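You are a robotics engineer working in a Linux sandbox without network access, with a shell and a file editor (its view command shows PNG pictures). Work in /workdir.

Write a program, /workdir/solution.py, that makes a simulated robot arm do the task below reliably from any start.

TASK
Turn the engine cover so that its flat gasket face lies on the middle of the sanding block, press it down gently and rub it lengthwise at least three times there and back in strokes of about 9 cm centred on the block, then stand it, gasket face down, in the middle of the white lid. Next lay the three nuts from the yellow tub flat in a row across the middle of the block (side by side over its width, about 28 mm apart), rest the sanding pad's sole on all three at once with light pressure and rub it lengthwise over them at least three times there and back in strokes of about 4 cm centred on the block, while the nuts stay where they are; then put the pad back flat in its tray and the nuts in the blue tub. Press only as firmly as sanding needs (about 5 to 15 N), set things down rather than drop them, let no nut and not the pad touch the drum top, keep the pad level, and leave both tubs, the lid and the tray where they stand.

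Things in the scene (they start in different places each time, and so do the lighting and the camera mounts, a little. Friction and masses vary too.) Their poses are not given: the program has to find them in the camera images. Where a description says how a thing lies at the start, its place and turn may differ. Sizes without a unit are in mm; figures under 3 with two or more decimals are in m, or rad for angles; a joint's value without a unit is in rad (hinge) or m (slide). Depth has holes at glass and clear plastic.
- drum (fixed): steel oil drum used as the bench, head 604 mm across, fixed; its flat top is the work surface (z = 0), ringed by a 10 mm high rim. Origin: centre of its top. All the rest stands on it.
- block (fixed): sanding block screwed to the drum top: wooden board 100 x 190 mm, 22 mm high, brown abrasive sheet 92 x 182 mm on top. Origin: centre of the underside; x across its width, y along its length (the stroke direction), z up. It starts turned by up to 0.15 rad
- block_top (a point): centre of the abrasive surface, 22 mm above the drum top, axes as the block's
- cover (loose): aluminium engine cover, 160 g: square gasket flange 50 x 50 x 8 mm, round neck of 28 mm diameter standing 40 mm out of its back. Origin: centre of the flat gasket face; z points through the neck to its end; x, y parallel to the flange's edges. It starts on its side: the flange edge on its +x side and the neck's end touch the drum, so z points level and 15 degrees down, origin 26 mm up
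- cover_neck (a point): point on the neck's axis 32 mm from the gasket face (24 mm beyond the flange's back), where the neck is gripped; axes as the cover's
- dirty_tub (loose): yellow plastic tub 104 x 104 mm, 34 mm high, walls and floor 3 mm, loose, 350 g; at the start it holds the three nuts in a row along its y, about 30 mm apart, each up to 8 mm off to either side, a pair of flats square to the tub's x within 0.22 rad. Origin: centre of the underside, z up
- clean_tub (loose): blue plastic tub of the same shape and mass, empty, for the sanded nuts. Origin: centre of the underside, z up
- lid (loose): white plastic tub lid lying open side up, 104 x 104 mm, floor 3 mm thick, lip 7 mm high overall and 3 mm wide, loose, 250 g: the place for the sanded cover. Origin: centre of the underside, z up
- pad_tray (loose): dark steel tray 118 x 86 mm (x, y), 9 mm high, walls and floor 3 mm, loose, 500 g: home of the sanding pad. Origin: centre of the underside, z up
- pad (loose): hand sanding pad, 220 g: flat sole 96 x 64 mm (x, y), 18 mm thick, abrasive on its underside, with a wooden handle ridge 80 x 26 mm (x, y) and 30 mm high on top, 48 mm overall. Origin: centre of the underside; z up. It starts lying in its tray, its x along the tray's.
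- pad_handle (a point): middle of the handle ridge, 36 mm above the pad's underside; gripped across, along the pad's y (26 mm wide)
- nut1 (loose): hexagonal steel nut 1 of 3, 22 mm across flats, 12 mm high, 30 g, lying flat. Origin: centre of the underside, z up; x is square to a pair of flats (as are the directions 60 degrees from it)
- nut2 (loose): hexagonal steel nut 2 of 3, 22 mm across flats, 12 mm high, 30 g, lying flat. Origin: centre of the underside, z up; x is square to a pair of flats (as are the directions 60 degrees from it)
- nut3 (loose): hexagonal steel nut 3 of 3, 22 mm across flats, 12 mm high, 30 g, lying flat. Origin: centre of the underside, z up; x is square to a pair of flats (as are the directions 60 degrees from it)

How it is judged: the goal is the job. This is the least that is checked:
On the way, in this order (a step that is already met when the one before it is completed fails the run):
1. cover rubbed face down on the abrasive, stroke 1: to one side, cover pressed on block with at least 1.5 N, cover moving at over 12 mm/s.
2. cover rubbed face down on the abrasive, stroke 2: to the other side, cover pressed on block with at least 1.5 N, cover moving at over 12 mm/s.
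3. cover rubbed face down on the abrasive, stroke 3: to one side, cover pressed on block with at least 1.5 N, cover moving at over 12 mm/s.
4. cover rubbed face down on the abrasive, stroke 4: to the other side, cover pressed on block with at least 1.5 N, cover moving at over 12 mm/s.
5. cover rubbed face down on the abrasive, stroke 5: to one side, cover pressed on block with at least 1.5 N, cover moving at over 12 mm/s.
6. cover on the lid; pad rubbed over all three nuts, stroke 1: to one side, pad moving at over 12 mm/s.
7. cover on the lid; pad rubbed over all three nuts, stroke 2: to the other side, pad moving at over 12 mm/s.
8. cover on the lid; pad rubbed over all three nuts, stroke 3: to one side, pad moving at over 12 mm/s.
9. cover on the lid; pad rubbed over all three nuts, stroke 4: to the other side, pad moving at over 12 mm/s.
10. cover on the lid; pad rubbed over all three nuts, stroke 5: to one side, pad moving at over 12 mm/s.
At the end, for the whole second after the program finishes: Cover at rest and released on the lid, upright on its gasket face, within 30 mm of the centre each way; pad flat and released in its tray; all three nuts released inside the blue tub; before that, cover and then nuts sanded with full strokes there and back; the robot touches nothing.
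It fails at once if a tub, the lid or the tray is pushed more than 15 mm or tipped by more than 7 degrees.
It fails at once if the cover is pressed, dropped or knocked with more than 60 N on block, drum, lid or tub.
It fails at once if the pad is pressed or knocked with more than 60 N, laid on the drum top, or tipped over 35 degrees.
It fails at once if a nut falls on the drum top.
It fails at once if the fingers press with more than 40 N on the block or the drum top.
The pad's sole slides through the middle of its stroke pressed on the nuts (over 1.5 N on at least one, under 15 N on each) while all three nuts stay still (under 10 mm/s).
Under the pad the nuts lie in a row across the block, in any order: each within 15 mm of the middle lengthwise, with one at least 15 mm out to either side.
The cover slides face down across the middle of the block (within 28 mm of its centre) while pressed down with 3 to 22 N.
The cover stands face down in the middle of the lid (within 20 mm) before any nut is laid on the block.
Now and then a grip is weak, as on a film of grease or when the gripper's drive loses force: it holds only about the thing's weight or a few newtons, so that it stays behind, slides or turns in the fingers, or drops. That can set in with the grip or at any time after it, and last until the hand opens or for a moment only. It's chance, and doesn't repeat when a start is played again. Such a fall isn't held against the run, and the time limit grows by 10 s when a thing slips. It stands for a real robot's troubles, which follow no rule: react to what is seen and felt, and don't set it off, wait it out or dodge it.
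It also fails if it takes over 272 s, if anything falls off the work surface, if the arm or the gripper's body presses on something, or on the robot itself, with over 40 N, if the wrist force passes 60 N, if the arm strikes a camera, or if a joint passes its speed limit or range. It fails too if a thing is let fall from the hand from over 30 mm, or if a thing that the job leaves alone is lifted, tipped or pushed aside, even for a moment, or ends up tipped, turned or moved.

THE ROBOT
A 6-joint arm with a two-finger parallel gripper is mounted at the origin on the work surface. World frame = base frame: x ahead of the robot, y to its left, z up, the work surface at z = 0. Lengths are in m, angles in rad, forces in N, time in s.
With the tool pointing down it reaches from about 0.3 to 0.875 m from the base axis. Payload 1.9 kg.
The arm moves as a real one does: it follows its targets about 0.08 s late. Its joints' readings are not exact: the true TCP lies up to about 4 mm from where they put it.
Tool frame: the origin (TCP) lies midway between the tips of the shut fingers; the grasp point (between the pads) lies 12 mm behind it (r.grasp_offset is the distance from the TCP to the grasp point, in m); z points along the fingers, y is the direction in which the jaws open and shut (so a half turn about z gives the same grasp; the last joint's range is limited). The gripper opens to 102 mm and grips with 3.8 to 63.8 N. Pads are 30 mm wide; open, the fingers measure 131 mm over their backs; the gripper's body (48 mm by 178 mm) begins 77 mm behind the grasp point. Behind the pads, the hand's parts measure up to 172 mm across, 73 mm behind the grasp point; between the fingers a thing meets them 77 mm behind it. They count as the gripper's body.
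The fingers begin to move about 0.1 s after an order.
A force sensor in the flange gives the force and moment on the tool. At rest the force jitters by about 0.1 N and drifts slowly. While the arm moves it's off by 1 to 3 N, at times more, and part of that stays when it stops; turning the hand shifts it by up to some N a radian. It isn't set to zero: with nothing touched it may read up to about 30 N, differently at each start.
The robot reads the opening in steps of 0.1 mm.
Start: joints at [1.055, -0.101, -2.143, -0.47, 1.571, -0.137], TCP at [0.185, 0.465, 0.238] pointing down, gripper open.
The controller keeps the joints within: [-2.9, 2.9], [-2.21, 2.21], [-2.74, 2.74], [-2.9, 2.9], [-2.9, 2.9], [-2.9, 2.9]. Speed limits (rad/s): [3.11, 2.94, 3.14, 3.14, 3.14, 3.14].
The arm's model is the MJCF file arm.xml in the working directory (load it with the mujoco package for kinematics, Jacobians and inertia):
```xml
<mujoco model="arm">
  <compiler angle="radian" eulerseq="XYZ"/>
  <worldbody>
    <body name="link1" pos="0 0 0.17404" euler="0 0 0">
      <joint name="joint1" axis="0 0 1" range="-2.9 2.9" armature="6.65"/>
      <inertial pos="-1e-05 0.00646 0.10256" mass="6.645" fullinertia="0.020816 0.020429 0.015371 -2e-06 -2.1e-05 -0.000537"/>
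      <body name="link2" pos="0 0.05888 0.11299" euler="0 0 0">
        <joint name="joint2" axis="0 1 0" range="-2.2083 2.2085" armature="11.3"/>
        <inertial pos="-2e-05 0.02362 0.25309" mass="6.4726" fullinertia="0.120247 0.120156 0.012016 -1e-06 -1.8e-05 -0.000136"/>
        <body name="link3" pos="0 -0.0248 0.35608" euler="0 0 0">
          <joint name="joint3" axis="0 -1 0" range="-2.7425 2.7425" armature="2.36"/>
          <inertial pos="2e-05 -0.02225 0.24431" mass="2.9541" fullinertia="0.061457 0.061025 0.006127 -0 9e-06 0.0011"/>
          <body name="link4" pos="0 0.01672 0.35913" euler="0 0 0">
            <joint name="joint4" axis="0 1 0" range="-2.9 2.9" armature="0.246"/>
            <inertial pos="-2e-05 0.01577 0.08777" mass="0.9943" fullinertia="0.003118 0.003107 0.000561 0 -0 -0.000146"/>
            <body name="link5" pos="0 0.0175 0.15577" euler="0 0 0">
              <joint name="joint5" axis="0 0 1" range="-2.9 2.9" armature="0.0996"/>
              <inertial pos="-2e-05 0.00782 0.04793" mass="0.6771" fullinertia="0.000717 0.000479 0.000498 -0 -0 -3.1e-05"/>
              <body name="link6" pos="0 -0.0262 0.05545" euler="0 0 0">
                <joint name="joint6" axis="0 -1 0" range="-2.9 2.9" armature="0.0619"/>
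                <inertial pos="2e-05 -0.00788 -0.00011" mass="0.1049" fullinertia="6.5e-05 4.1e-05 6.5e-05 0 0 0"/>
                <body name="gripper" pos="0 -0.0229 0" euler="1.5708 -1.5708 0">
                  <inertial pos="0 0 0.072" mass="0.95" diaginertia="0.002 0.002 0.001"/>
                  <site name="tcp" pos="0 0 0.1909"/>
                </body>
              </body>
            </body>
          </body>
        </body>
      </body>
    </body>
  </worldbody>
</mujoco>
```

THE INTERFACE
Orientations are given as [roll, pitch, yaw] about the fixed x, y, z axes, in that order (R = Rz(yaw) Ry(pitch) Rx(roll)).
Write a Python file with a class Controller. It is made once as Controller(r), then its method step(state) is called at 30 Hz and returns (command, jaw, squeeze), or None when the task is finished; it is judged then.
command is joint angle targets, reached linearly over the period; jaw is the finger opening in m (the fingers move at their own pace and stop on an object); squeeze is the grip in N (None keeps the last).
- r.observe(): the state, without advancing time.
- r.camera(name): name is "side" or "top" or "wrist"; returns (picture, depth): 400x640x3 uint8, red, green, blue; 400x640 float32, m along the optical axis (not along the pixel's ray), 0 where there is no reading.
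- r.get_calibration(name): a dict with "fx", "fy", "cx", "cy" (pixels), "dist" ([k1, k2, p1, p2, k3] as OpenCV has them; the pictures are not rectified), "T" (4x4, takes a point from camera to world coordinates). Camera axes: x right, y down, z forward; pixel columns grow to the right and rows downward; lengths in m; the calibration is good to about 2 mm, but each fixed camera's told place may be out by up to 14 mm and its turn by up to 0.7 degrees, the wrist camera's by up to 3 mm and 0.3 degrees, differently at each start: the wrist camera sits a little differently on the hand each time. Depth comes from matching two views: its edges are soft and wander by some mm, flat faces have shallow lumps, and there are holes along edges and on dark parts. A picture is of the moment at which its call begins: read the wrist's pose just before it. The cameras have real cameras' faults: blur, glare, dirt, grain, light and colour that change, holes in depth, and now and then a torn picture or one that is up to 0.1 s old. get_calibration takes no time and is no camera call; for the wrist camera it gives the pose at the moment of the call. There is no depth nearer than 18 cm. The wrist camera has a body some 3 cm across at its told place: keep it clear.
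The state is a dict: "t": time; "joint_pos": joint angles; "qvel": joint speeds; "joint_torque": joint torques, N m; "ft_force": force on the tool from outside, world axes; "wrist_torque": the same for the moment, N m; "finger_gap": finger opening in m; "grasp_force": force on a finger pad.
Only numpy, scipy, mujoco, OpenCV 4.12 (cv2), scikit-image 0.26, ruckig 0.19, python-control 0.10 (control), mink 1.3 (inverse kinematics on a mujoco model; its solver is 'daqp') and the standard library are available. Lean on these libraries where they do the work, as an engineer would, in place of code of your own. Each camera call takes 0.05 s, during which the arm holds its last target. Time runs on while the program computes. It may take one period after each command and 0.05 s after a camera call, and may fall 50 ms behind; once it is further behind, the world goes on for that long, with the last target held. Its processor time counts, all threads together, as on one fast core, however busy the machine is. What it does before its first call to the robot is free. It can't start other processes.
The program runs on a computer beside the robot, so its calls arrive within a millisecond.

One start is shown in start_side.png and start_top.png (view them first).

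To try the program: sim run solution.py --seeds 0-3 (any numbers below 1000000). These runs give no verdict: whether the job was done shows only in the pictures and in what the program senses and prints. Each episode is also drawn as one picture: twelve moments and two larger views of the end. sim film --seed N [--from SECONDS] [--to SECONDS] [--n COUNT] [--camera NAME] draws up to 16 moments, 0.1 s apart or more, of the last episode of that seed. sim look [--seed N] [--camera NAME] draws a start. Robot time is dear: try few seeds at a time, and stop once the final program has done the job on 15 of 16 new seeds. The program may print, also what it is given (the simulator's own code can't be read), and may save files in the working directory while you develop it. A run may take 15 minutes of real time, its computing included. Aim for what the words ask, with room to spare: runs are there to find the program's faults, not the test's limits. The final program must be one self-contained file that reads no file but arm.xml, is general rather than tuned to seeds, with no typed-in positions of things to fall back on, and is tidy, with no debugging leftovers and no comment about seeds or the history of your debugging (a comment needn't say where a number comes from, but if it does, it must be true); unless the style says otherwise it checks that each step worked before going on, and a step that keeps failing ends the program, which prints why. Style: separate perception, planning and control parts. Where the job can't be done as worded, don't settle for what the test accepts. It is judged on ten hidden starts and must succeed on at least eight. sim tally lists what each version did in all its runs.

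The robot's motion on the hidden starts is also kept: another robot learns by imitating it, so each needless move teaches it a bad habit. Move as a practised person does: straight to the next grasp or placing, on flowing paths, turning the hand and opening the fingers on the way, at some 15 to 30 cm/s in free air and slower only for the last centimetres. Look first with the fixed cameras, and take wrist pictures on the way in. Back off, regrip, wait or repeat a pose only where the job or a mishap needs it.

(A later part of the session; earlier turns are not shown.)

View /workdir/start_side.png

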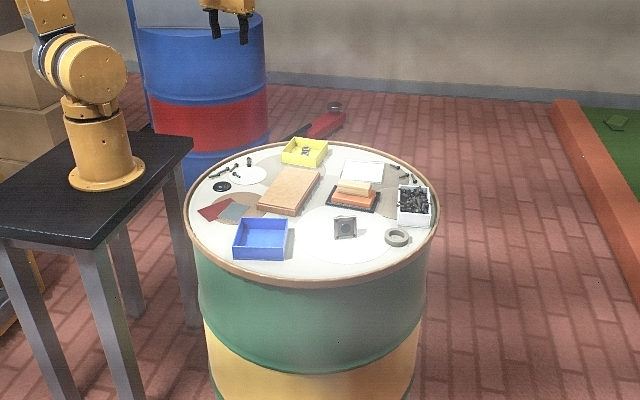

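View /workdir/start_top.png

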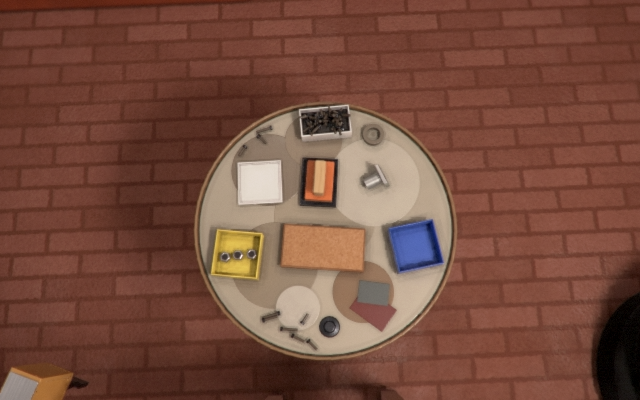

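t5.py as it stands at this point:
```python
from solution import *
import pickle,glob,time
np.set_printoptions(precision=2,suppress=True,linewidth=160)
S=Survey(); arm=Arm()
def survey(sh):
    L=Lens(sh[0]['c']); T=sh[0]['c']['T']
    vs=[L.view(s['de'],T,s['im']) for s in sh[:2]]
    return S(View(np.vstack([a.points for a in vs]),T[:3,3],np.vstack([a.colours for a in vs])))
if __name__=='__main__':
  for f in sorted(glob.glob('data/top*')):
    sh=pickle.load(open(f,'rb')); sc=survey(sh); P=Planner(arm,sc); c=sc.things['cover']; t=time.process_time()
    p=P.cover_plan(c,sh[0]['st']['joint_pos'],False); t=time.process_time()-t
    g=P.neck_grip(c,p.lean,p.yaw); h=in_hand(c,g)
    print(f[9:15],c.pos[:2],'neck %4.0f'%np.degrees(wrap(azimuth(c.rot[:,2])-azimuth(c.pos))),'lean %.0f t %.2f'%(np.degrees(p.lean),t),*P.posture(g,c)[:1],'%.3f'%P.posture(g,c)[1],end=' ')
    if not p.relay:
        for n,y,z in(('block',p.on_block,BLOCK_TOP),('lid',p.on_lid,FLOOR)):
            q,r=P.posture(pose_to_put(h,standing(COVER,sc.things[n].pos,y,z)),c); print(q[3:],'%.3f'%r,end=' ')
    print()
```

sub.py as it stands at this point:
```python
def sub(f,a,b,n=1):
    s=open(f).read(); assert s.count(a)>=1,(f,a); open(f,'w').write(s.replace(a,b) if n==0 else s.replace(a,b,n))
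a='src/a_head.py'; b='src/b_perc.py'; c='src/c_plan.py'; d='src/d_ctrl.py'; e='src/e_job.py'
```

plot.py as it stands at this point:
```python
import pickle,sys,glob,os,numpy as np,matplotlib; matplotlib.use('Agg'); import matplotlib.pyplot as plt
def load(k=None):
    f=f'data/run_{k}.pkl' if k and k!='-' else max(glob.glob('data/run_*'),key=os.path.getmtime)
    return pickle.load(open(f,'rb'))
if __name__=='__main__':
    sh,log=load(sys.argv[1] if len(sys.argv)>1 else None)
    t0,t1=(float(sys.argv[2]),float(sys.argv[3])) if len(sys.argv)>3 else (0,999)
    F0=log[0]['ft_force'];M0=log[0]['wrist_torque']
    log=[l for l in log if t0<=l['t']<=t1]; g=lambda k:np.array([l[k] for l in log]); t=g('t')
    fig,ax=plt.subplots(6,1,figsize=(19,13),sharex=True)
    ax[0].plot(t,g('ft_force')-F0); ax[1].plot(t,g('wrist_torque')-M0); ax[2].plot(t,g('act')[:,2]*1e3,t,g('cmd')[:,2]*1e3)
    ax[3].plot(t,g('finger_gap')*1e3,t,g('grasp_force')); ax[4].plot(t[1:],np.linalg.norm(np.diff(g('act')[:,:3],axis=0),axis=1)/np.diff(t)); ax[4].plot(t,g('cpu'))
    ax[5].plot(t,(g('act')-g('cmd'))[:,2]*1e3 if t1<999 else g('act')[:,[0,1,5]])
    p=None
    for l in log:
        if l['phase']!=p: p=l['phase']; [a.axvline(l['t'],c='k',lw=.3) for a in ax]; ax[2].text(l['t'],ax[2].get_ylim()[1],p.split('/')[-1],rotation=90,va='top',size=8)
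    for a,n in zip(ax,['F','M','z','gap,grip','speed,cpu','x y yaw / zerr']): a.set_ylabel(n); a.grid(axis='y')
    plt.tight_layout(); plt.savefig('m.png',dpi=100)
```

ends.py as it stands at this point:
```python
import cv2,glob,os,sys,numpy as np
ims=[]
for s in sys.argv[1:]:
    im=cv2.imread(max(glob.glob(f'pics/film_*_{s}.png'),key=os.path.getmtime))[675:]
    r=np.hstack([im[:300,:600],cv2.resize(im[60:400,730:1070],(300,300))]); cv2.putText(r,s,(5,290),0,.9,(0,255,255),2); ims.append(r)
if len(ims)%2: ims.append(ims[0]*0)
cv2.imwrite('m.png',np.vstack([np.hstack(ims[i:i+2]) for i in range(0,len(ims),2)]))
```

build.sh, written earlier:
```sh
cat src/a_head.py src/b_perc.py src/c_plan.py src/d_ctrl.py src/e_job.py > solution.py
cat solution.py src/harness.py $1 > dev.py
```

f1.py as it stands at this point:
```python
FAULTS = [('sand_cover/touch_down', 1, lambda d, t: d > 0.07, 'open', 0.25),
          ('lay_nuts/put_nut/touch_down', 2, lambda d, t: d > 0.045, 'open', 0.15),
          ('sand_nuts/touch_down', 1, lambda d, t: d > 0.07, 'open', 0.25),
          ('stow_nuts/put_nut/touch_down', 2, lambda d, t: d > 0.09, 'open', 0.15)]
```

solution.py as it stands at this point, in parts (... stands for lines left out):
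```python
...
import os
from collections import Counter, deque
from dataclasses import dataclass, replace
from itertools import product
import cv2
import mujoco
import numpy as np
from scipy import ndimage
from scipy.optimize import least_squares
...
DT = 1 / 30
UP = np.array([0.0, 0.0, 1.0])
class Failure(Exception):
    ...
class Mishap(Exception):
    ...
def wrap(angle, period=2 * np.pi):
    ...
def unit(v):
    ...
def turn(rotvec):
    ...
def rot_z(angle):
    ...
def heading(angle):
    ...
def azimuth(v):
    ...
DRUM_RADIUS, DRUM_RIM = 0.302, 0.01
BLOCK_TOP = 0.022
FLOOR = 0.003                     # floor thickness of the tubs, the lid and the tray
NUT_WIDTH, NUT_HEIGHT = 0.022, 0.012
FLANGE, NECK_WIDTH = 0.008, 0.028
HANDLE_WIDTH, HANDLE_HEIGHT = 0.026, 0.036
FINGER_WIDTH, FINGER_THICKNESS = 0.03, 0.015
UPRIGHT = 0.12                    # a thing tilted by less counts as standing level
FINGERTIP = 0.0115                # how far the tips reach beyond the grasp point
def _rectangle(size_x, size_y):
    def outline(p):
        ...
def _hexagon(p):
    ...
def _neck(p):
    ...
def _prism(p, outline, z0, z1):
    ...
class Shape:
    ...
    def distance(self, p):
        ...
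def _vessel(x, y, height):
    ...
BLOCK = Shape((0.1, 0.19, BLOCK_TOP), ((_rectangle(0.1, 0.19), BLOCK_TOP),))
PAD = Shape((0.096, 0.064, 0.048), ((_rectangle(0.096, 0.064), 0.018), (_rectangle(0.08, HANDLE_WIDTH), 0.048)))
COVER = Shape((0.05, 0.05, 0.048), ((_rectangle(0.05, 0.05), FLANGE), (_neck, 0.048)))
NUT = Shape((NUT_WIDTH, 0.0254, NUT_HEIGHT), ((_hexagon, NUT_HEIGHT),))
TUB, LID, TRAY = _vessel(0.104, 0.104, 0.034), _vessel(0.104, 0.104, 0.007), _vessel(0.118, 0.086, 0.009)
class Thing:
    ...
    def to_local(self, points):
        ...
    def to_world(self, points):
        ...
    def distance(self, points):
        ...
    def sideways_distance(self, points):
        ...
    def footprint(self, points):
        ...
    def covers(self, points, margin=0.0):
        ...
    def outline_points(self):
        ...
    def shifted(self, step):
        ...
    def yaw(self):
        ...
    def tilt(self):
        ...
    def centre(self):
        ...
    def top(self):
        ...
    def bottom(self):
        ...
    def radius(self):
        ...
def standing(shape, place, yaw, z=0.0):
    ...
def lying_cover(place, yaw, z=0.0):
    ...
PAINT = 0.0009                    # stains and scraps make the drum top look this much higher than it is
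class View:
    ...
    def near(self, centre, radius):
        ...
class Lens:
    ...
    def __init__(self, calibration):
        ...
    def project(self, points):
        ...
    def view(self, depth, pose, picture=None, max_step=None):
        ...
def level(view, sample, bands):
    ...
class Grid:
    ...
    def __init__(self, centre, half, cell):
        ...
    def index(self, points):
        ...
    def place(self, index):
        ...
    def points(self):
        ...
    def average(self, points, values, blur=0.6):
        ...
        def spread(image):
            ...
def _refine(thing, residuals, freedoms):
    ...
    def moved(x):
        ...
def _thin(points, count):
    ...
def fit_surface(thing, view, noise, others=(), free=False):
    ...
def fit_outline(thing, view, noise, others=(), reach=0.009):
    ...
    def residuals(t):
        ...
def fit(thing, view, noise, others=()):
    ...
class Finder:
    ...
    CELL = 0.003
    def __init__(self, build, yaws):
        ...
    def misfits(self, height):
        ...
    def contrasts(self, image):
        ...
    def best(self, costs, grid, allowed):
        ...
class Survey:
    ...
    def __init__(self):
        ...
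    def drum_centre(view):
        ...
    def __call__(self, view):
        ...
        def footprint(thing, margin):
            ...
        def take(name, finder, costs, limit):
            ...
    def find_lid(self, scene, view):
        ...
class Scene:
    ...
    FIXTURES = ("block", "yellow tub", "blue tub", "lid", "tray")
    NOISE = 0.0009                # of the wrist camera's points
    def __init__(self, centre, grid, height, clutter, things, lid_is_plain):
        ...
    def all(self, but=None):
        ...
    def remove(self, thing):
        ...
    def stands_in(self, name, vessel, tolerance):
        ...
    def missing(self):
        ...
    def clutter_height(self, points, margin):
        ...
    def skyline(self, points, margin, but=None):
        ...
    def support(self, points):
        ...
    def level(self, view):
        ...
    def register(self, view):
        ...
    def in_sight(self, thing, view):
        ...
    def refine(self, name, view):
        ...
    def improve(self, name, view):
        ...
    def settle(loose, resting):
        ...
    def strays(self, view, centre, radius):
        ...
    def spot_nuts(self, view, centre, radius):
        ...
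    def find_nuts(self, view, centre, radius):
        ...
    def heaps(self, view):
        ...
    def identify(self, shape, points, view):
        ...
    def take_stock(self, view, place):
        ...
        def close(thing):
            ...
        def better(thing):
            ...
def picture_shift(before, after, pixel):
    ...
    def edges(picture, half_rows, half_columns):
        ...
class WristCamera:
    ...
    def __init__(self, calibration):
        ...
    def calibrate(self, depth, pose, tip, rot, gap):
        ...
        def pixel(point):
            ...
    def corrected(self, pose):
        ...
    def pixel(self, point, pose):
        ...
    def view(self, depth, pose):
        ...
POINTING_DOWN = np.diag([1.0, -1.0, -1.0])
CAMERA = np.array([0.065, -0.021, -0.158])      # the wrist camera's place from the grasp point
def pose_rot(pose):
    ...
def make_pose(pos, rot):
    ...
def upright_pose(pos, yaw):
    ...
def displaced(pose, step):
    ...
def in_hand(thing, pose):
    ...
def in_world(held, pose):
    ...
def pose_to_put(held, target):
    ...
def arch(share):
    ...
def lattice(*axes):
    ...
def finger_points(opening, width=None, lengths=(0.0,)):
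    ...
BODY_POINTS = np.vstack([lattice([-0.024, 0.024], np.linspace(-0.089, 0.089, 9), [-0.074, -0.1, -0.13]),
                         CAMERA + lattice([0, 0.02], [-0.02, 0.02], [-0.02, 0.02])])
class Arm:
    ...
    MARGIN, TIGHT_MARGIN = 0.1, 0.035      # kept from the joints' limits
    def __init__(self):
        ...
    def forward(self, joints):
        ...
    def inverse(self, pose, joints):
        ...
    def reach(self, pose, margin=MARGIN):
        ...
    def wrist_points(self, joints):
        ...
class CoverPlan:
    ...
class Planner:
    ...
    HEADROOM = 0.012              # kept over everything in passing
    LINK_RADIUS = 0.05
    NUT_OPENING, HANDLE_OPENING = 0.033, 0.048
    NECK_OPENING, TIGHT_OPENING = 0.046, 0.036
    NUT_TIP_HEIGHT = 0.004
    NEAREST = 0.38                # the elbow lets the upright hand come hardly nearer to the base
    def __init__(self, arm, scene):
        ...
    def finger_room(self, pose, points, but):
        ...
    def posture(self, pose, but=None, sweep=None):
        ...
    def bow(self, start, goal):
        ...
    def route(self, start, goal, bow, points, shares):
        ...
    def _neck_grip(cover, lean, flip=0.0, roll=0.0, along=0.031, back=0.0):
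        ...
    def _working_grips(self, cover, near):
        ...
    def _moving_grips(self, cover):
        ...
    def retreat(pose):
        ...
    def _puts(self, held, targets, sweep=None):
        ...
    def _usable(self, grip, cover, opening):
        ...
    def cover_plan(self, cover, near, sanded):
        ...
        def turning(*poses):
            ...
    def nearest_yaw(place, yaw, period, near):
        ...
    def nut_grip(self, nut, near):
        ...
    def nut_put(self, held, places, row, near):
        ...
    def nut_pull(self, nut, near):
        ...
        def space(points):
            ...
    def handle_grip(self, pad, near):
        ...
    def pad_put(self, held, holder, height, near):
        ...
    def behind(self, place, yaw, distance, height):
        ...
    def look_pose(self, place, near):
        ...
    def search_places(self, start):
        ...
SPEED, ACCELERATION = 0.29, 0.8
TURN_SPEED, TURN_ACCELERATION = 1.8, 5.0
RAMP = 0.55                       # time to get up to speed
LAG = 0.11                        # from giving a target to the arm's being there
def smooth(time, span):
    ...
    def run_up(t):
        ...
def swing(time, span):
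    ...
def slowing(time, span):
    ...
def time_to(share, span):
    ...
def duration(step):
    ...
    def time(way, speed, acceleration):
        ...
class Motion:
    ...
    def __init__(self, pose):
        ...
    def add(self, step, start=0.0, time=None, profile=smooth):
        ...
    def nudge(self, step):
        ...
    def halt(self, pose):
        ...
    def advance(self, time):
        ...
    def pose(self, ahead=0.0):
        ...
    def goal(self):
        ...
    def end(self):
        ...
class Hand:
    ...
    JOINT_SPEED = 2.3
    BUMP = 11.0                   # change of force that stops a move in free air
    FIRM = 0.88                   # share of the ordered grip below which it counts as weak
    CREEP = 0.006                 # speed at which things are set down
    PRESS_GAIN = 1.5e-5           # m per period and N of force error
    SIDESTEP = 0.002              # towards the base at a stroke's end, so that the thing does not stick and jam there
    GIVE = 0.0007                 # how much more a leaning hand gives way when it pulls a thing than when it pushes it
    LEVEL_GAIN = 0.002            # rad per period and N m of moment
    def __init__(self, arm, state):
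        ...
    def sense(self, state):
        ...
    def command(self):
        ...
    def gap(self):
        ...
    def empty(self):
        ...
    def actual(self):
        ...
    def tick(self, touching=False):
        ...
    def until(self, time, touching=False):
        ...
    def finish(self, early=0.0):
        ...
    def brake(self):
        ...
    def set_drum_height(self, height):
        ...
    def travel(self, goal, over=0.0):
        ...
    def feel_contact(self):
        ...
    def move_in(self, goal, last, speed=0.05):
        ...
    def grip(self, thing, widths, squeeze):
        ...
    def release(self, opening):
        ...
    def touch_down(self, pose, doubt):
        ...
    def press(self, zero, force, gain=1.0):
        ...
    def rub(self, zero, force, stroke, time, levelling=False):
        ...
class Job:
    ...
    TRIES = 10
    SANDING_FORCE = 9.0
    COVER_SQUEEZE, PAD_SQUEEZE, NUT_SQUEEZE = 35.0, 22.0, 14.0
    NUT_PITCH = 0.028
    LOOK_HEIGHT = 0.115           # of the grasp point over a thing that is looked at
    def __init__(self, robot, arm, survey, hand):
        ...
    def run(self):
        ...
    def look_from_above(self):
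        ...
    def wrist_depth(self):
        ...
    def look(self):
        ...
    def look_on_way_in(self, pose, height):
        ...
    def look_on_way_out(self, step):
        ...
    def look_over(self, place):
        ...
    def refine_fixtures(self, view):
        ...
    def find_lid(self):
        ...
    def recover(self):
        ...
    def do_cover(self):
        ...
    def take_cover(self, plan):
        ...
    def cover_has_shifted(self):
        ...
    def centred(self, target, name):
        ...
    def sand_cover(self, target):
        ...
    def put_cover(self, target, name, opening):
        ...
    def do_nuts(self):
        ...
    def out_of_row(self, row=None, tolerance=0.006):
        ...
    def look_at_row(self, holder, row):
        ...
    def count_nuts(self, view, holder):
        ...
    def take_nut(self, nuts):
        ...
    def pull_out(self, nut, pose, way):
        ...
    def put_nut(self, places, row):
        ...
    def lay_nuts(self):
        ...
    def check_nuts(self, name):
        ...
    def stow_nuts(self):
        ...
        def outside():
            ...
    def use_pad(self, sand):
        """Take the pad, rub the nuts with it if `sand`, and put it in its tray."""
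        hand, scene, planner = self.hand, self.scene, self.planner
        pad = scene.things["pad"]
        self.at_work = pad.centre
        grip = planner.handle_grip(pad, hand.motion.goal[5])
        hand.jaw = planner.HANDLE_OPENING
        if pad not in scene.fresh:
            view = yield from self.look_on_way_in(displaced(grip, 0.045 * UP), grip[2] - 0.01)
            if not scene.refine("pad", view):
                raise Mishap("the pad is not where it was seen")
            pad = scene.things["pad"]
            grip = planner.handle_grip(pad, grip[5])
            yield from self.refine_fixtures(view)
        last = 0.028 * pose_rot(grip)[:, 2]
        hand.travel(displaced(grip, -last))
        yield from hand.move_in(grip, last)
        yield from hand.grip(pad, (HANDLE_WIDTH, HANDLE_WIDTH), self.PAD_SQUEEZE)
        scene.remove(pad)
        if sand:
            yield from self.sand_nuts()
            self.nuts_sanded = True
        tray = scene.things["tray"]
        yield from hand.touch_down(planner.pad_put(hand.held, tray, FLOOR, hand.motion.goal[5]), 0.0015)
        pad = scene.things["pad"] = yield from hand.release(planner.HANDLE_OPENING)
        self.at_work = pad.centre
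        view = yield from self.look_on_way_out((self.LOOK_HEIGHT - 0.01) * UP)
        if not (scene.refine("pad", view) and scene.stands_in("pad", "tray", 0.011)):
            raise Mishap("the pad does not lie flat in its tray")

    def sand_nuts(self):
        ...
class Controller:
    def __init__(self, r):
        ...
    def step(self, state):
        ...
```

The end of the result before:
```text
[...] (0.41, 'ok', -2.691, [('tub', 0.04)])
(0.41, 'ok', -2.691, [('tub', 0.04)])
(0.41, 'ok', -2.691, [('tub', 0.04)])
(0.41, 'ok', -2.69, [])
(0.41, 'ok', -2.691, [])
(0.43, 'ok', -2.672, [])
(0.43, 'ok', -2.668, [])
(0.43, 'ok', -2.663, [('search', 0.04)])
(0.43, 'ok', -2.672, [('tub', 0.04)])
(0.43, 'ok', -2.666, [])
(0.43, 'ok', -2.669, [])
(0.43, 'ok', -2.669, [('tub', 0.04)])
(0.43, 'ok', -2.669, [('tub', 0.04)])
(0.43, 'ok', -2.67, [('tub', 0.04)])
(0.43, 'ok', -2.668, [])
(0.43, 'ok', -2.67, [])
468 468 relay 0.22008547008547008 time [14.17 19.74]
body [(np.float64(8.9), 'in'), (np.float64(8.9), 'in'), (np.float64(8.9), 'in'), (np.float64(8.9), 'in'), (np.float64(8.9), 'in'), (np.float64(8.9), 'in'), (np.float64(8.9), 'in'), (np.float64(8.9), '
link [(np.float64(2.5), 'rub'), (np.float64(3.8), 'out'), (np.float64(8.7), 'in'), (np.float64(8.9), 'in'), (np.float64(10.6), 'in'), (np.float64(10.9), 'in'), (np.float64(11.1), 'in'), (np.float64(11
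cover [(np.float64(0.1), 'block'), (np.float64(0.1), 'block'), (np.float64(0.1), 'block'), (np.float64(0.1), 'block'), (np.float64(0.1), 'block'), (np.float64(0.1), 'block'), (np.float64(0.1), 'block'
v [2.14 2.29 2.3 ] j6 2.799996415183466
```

```bash
cd /workdir && cat > t21.py <<'E'
from solution import *
from t5 import survey
import glob,pickle
R={}
for f in sorted(glob.glob('data/top*'))+sorted(glob.glob('data/run*')):
    sh=pickle.load(open(f,'rb')); sh=sh[0] if isinstance(sh,tuple) else sh; sc=survey(sh); x=None
    if len(sh)>3 and sh[3]['n']=='wrist' and 'run' in f:
        W=WristCamera(sh[2]['c']); sc.register(sc.level(W.view(sh[3]['de'],sh[3]['c']['T']))); x=round(float(sc.centre[0]),3)
    R[f[-10:-4]]=(round(float((sc.things['block'].pos-sc.centre)[0]),3),x)
print(sorted(R.values(),key=lambda r:r[0]))
E
OMP_NUM_THREADS=1 python t21.py; md5sum solution.py; sim run solution.py --seeds 211,300,301,302 2>&1 | grep -v drawn
```

```text
[(-0.128, None), (-0.127, None), (-0.12, None), (-0.118, None), (-0.118, None), (-0.118, 0.549), (-0.112, None), (-0.103, None), (-0.103, 0.546), (-0.1, None), (-0.097, None), (-0.094, 0.553), (-0.089, 0.549), (-0.084, 0.552), (-0.081, None), (-0.079, 0.551), (-0.073, 0.551), (-0.069, 0.553), (-0.069, 0.55), (-0.067, None), (-0.067, None), (-0.065, 0.547), (-0.063, 0.546), (-0.062, 0.552), (-0.055, None), (-0.055, None), (-0.054, None), (-0.05, 0.546), (-0.041, None), (-0.029, None), (-0.021, None), (-0.02, None)]
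b7257eb40af16a90e3e1c7b5a7dceb16  solution.py
seed 211: ran (68.01 s, 0.21 s of it while the program computed)
  peaks (forces smoothed over 0.04 s; joint_speed as a share of its limit): {'wrist_N': 16.42, 'joint_speed': 0.73}
  printed:
    The job is done.
seed 300: ran (65.14 s, 0.17 s of it while the program computed)
  peaks (forces smoothed over 0.04 s; joint_speed as a share of its limit): {'wrist_N': 20.09, 'joint_speed': 0.71}
  printed:
    The job is done.
seed 301: ran (67.68 s, 0.17 s of it while the program computed)
  peaks (forces smoothed over 0.04 s; joint_speed as a share of its limit): {'wrist_N': 17.37, 'joint_speed': 0.68}
  printed:
    The job is done.
seed 302: ran (66.87 s, 0.2 s of it while the program computed)
  peaks (forces smoothed over 0.04 s; joint_speed as a share of its limit): {'wrist_N': 15.89, 'joint_speed': 0.71}
  printed:
    The job is done.
4 run
```

```bash
cd /workdir && sim run solution.py --seeds 303-308 2>&1 | grep -v drawn
```

```text
seed 303: ran (68.3 s, 0.2 s of it while the program computed)
  peaks (forces smoothed over 0.04 s; joint_speed as a share of its limit): {'wrist_N': 21.55, 'joint_speed': 0.71}
  printed:
    The job is done.
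seed 304: ran (86.72 s, 0.38 s of it while the program computed)
  peaks (forces smoothed over 0.04 s; joint_speed as a share of its limit): {'wrist_N': 13.8, 'joint_speed': 0.72}
  printed:
    45.5 s, sanding the nuts: the pad slipped while it was rubbed
    54.7 s, sanding the nuts: the pad slipped while it was rubbed
    The job is done.
seed 305: ran (79.03 s, 0.35 s of it while the program computed)
  peaks (forces smoothed over 0.04 s; joint_speed as a share of its limit): {'wrist_N': 22.02, 'joint_speed': 0.71}
  printed:
    8.3 s, sanding the cover: the cover has shifted in the fingers
    38.2 s, sanding the nuts: the grip went weak on lifting
    The job is done.
seed 306: ran (81.98 s, 0.32 s of it while the program computed)
  peaks (forces smoothed over 0.04 s; joint_speed as a share of its limit): {'wrist_N': 14.4, 'joint_speed': 0.71}
  printed:
    27.9 s, sanding the nuts: the grip went weak on lifting
    50.7 s, sanding the nuts: the pad slipped while it was rubbed
    The job is done.
seed 307: ran (66.96 s, 0.19 s of it while the program computed)
  peaks (forces smoothed over 0.04 s; joint_speed as a share of its limit): {'wrist_N': 16.54, 'joint_speed': 0.72}
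  printed:
    The job is done.
seed 308: ran (82.03 s, 0.36 s of it while the program computed)
  peaks (forces smoothed over 0.04 s; joint_speed as a share of its limit): {'wrist_N': 11.17, 'joint_speed': 0.73}
  printed:
    40.2 s, sanding the nuts: the pad has shifted in the fingers
    53.9 s, sanding the nuts: the pad does not lie flat in its tray
    58.8 s, sanding the nuts: the pad does not lie flat in its tray
    63.6 s, sanding the nuts: the pad does not lie flat in its tray
    The job is done.
6 run
```

```bash
cd /workdir && sim film --seed 308 --from 38 --to 68 --n 16 --camera wrist; sim film --seed 308 --from 38 --to 68 --n 16 --camera top
```

View /workdir/pics/part_13_308.png

```text
picture: /workdir/pics/part_13_308.png
picture: /workdir/pics/part_14_308.png
```

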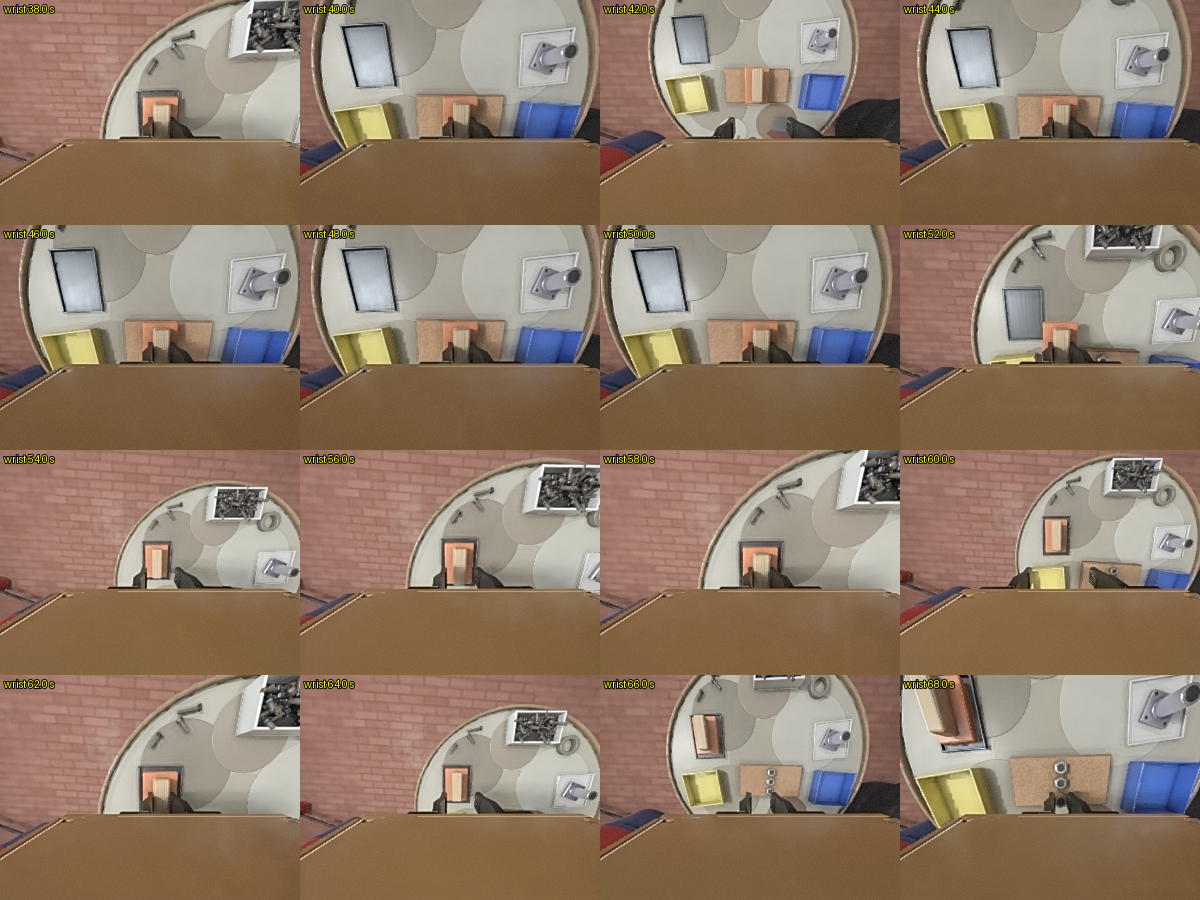

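```bash
cd /workdir && python - <<'E'
from sub import *
sub(e,'''        pad = scene.things["pad"] = yield from hand.release(planner.HANDLE_OPENING)
        self.at_work = pad.centre
''','''        pad = yield from hand.release(planner.HANDLE_OPENING)
        scene.things["pad"], self.at_work = standing(PAD, pad.pos, pad.yaw, FLOOR), pad.centre
''')
E
cat > f5.py <<'E'
FAULTS = [('sand_nuts/touch_down', 1, lambda d, t: d > 0.05, 'weak', 0.07)]
_settle = Scene.settle
def settle(loose, resting):
    if loose.shape is PAD: print('   pad loose', loose.pos, round(loose.tilt, 3), 'resting', resting.pos, round(resting.tilt, 3))
    return _settle(loose, resting)
Scene.settle = staticmethod(settle)
E
sh build.sh "h_fault.py f5.py"; sim run dev.py --seeds 308 | tail -30
```

```text
seed 308: ran (75.75 s, 0.38 s of it while the program computed)
  peaks (forces smoothed over 0.04 s; joint_speed as a share of its limit): {'wrist_N': 11.6, 'joint_speed': 0.73}
  printed:
       pad loose [0.6347 0.176  0.0032] 0.007 resting [0.6358 0.178  0.003 ] 0.0
       INJECT weak 38.3 do_nuts/use_pad/sand_nuts/touch_down
    40.6 s, sanding the nuts: the pad has shifted in the fingers
       pad loose [ 0.5099 -0.0063  0.0341] 0.011 resting [ 0.5119 -0.005   0.034 ] 0.0
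    44.9 s, sanding the nuts: the pad has shifted in the fingers
       pad loose [ 0.5135 -0.0069  0.0342] 0.006 resting [ 0.5132 -0.006   0.034 ] 0.0
       pad loose [0.6341 0.1792 0.0032] 0.007 resting [0.6355 0.1808 0.003 ] 0.0
    The job is done.
    saved 336124
seed 308 drawn, picture: /workdir/pics/film_89_308.png
1 run
```

```bash
cd /workdir && python - <<'E'
from plot import *
sh,log=load(336124); print([(round(l['t'],1),round(l['grasp_force'],1)) for l in log if 43<l['t']<45.2 and l['held']][::3])
E
sh build.sh; python -m pyflakes solution.py; md5sum solution.py; sim run solution.py --seeds 400-405 2>&1 | grep -v drawn
```

```text
[(44.0, 21.9), (44.1, 11.0), (44.2, 9.6), (44.4, 22.0), (44.5, 22.0), (44.5, 22.0), (44.6, 22.0), (44.8, 22.0), (44.9, 22.0), (45.0, 22.0), (45.0, 22.0)]
8757d4238ee4dfdde4726fe015c90244  solution.py
seed 400: ran (84.05 s, 0.72 s of it while the program computed)
  peaks (forces smoothed over 0.04 s; joint_speed as a share of its limit): {'wrist_N': 13.16, 'joint_speed': 0.73}
  printed:
    5.1 s, sanding the cover: the grip went weak on lifting
    11.1 s, sanding the cover: the grip went weak on lifting
    18.3 s, sanding the cover: the cover has shifted in the fingers
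    The job is done.
seed 401: ran (65.38 s, 0.21 s of it while the program computed)
  peaks (forces smoothed over 0.04 s; joint_speed as a share of its limit): {'wrist_N': 14.35, 'joint_speed': 0.72}
  printed:
    The job is done.
seed 402: ran (66.88 s, 0.21 s of it while the program computed)
  peaks (forces smoothed over 0.04 s; joint_speed as a share of its limit): {'wrist_N': 16.83, 'joint_speed': 0.66}
  printed:
    The job is done.
seed 403: ran (67.14 s, 0.24 s of it while the program computed)
  peaks (forces smoothed over 0.04 s; joint_speed as a share of its limit): {'wrist_N': 12.4, 'joint_speed': 0.72}
  printed:
    The job is done.
seed 404: ran (77.87 s, 0.47 s of it while the program computed)
  peaks (forces smoothed over 0.04 s; joint_speed as a share of its limit): {'wrist_N': 23.57, 'joint_speed': 0.72}
  printed:
    8.2 s, sanding the cover: the cover has shifted in the fingers
    12.5 s, sanding the cover: the grip went weak on lifting
    The job is done.
seed 405: ran (74.13 s, 0.19 s of it while the program computed)
  peaks (forces smoothed over 0.04 s; joint_speed as a share of its limit): {'wrist_N': 14.87, 'joint_speed': 0.6}
  printed:
    The job is done.
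6 run
```

```bash
cd /workdir && sim run solution.py --seeds 406-410 2>&1 | grep -v drawn;  sim film --seed 404 --from 5.5 --to 9 --n 8 --camera wrist
```

```text
seed 406: ran (67.49 s, 0.23 s of it while the program computed)
  peaks (forces smoothed over 0.04 s; joint_speed as a share of its limit): {'wrist_N': 19.55, 'joint_speed': 0.7}
  printed:
    The job is done.
seed 407: ran (71.75 s, 0.35 s of it while the program computed)
  peaks (forces smoothed over 0.04 s; joint_speed as a share of its limit): {'wrist_N': 15.45, 'joint_speed': 0.66}
  printed:
    5.7 s, sanding the cover: it slipped out of the fingers
    The job is done.
seed 408: ran (76.48 s, 0.21 s of it while the program computed)
  peaks (forces smoothed over 0.04 s; joint_speed as a share of its limit): {'wrist_N': 11.95, 'joint_speed': 0.59}
  printed:
    30.4 s, sanding the nuts: the grip went weak on lifting
    56.6 s, putting the nuts away: the grip went weak on lifting
    The job is done.
seed 409: ran (66.88 s, 0.22 s of it while the program computed)
  peaks (forces smoothed over 0.04 s; joint_speed as a share of its limit): {'wrist_N': 16.06, 'joint_speed': 0.71}
  printed:
    The job is done.
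seed 410: ran (66.79 s, 0.42 s of it while the program computed)
  peaks (forces smoothed over 0.04 s; joint_speed as a share of its limit): {'wrist_N': 14.94, 'joint_speed': 0.73}
  printed:
    The job is done.
5 run
picture: /workdir/pics/part_15_404.png
```

View /workdir/pics/part_15_404.png

```bash
cd /workdir && sim run solution.py --seeds 411-414 2>&1 | grep -v drawn; python ends.py 400 401 402 403 404 405 406 407; cp m.png m2.png; python ends.py 408 409 410 411 412 413 414
```

View /workdir/m2.png

View /workdir/m.png

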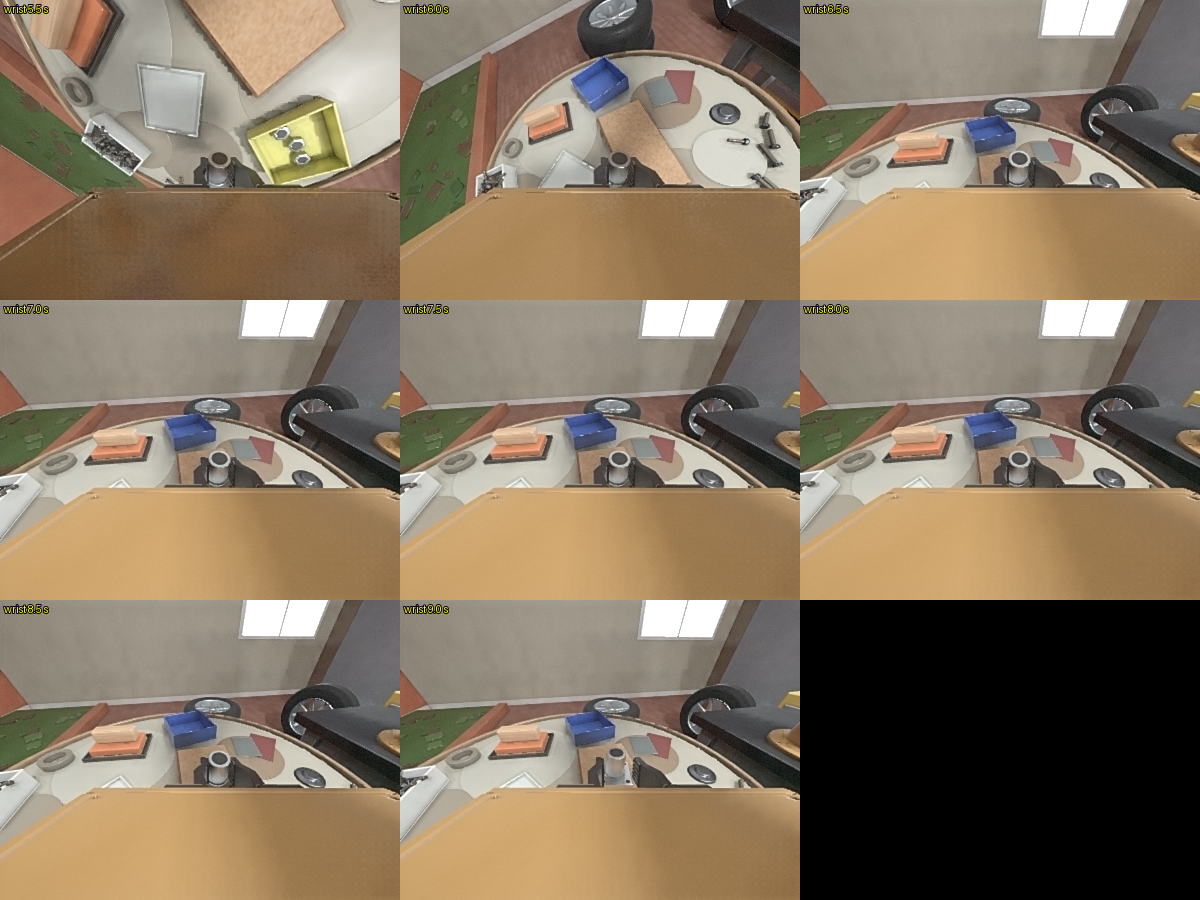

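```text
seed 411: ran (76.53 s, 0.19 s of it while the program computed)
  peaks (forces smoothed over 0.04 s; joint_speed as a share of its limit): {'wrist_N': 22.63, 'joint_speed': 0.67}
  printed:
    21.8 s, sanding the nuts: the grip went weak on lifting
    32.2 s, sanding the nuts: the grip went weak on lifting
    The job is done.
seed 412: ran (65.5 s, 0.2 s of it while the program computed)
  peaks (forces smoothed over 0.04 s; joint_speed as a share of its limit): {'wrist_N': 15.95, 'joint_speed': 0.73}
  printed:
    The job is done.
seed 413: ran (73.43 s, 0.19 s of it while the program computed)
  peaks (forces smoothed over 0.04 s; joint_speed as a share of its limit): {'wrist_N': 14.89, 'joint_speed': 0.72}
  printed:
    The job is done.
seed 414: ran (65.67 s, 0.2 s of it while the program computed)
  peaks (forces smoothed over 0.04 s; joint_speed as a share of its limit): {'wrist_N': 12.9, 'joint_speed': 0.64}
  printed:
    The job is done.
4 run
```

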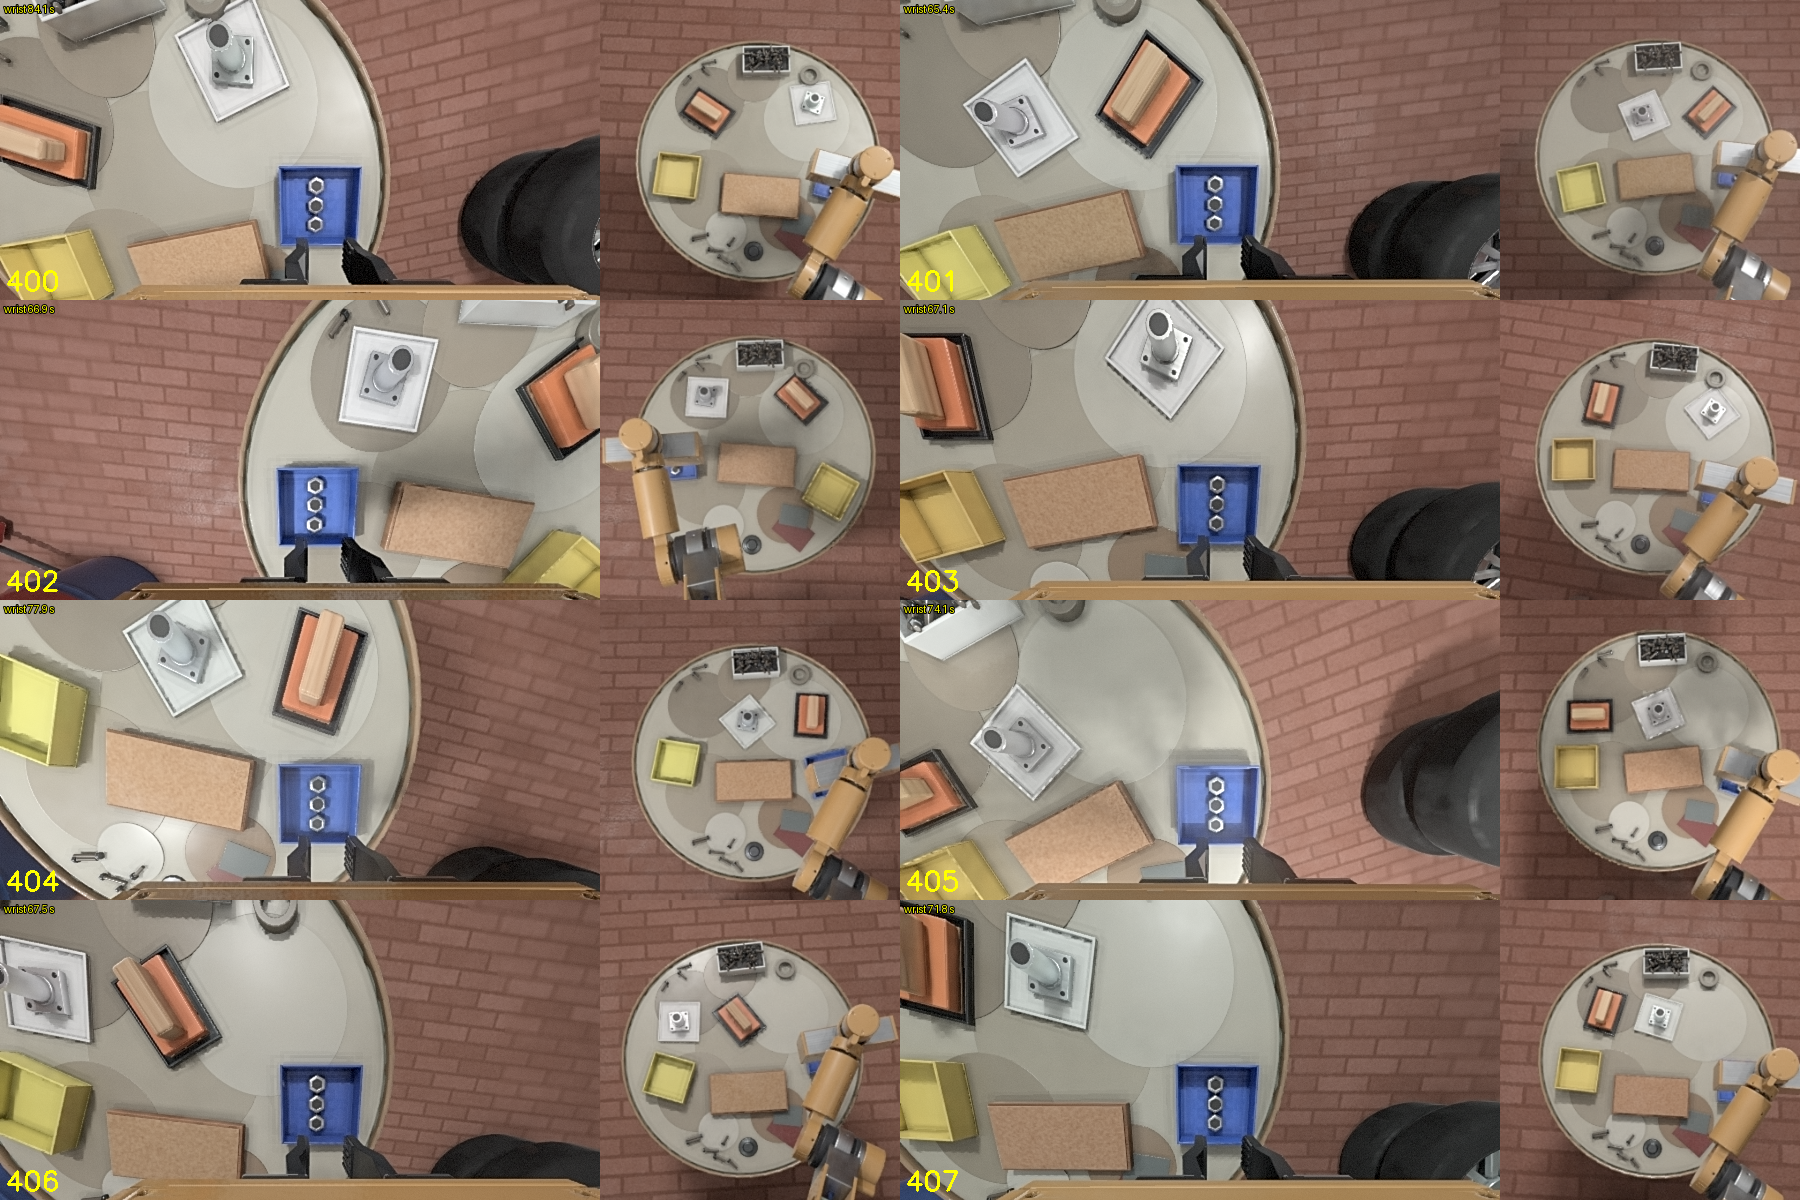

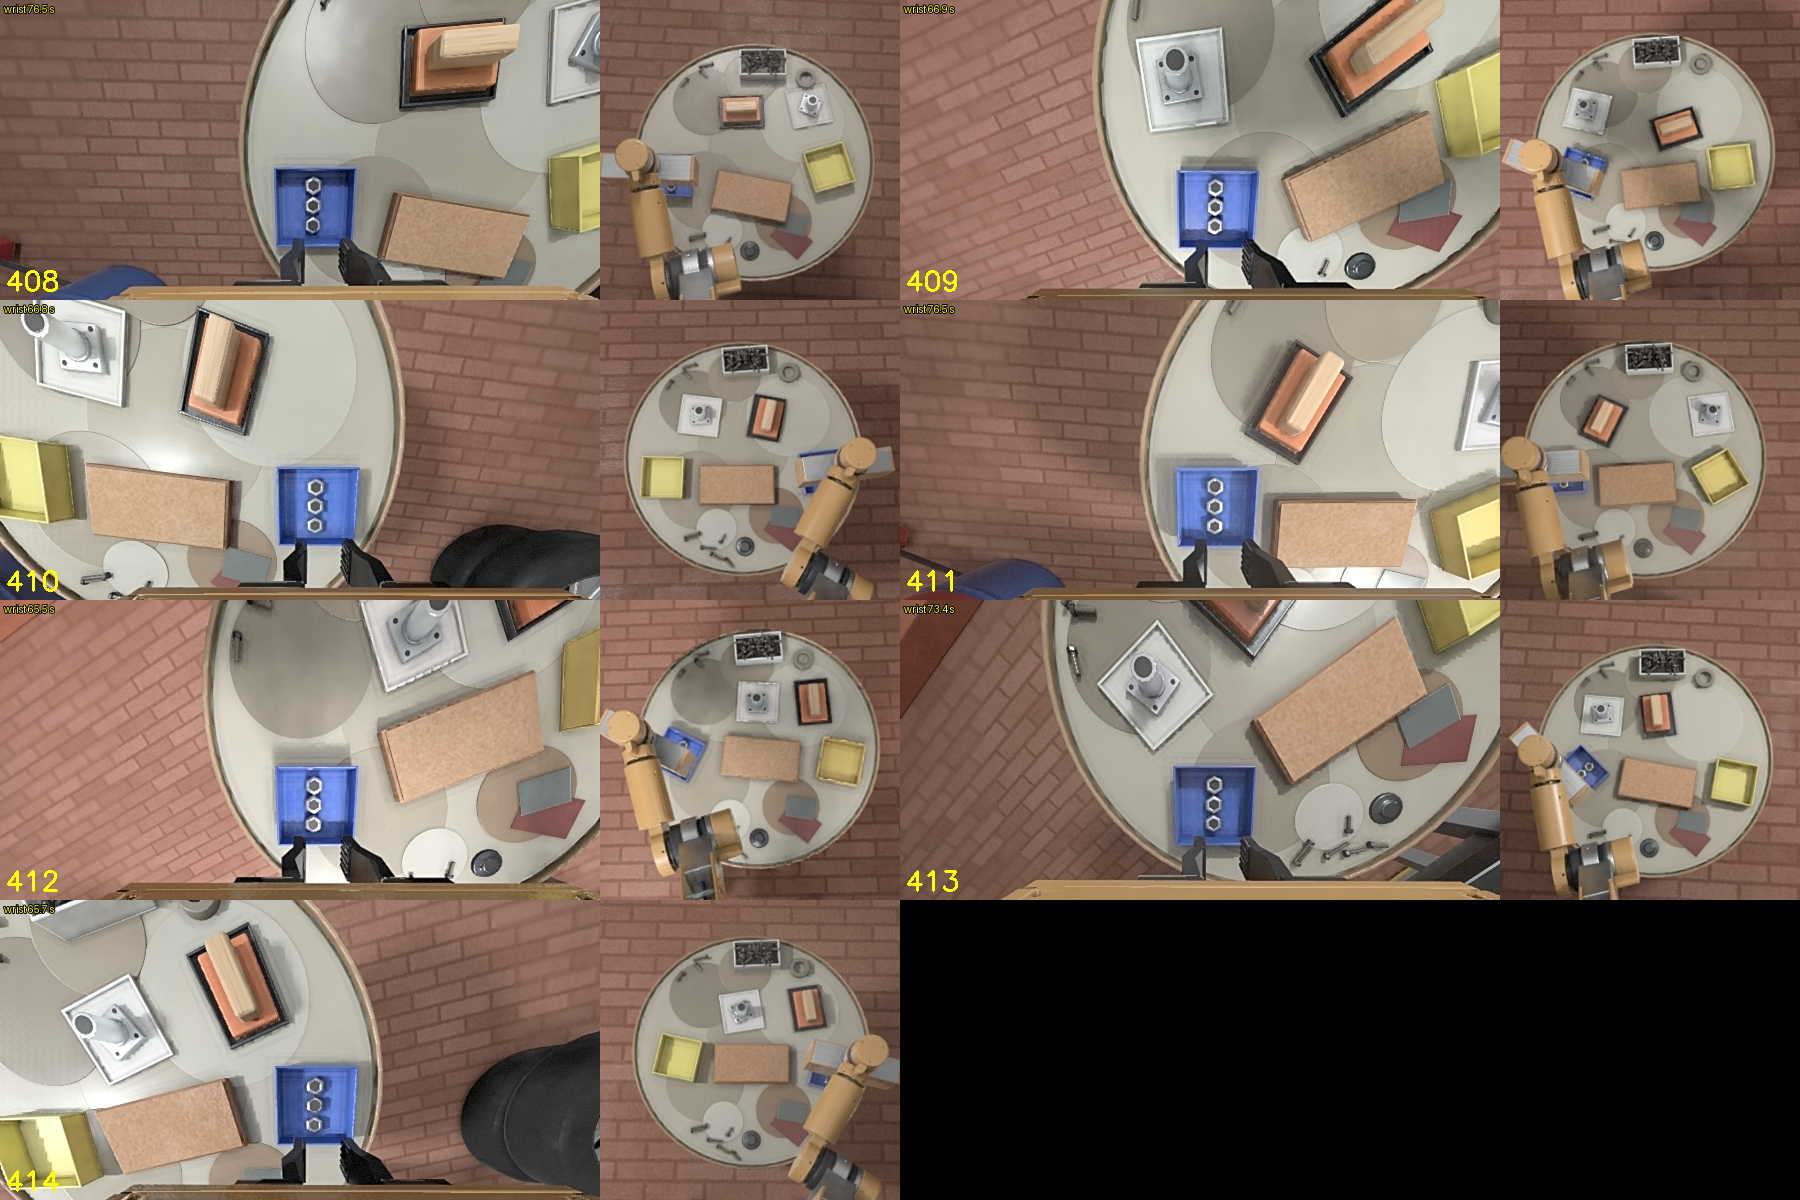

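```bash
cd /workdir && md5sum solution.py; wc -l solution.py; grep -n "open(\|pickle\|seed\|debug\|TODO" solution.py; grep -n "^import\|^from" solution.py; sim tally | tail -40
```

```text
8757d4238ee4dfdde4726fe015c90244  solution.py
1924 solution.py
6:import os
7:from collections import Counter, deque
8:from dataclasses import dataclass, replace
9:from itertools import product
11:import cv2
12:import mujoco
13:import numpy as np
14:from scipy import ndimage
15:from scipy.optimize import least_squares
versions 1-13: 44 runs
version 14, dev.py: 2 runs, on seeds 8-9; peak wrist force 20 N, highest fall 0 mm, largest shift of a thing to be left alone 0 mm
version 15, dev.py: 1 runs, on seeds 9; peak wrist force 15 N, highest fall 0 mm, largest shift of a thing to be left alone 0 mm
version 16, solution.py: 4 runs, on seeds 100-103; peak wrist force 44 N, highest fall 0 mm, largest shift of a thing to be left alone 0 mm
version 17, dev.py: 2 runs, on seeds 3,100; peak wrist force 2 N, highest fall 0 mm, largest shift of a thing to be left alone 0 mm
version 18, solution.py: 5 runs, on seeds 100,104-107; peak wrist force 24 N, highest fall 0 mm, largest shift of a thing to be left alone 0 mm
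version 19, dev.py: 1 runs, on seeds 106; peak wrist force 24 N, highest fall 0 mm, largest shift of a thing to be left alone 0 mm
version 20, dev.py: 2 runs, on seeds 2,106; peak wrist force 16 N, highest fall 0 mm, largest shift of a thing to be left alone 0 mm
version 21, solution.py: 16 runs, on seeds 200-215; peak wrist force 22 N, highest fall 0 mm, largest shift of a thing to be left alone 0 mm
version 22, dev.py: 1 runs, on seeds 211; peak wrist force 0 N, highest fall 0 mm, largest shift of a thing to be left alone 0 mm
version 23, solution.py: 10 runs, on seeds 211,300-308; peak wrist force 22 N, highest fall 0 mm, largest shift of a thing to be left alone 0 mm
version 24, dev.py: 1 runs, on seeds 308; peak wrist force 12 N, highest fall 0 mm, largest shift of a thing to be left alone 0 mm
version 25, solution.py as it stands: 15 runs, on seeds 400-414; peak wrist force 24 N, highest fall 1 mm, largest shift of a thing to be left alone 0 mm
```

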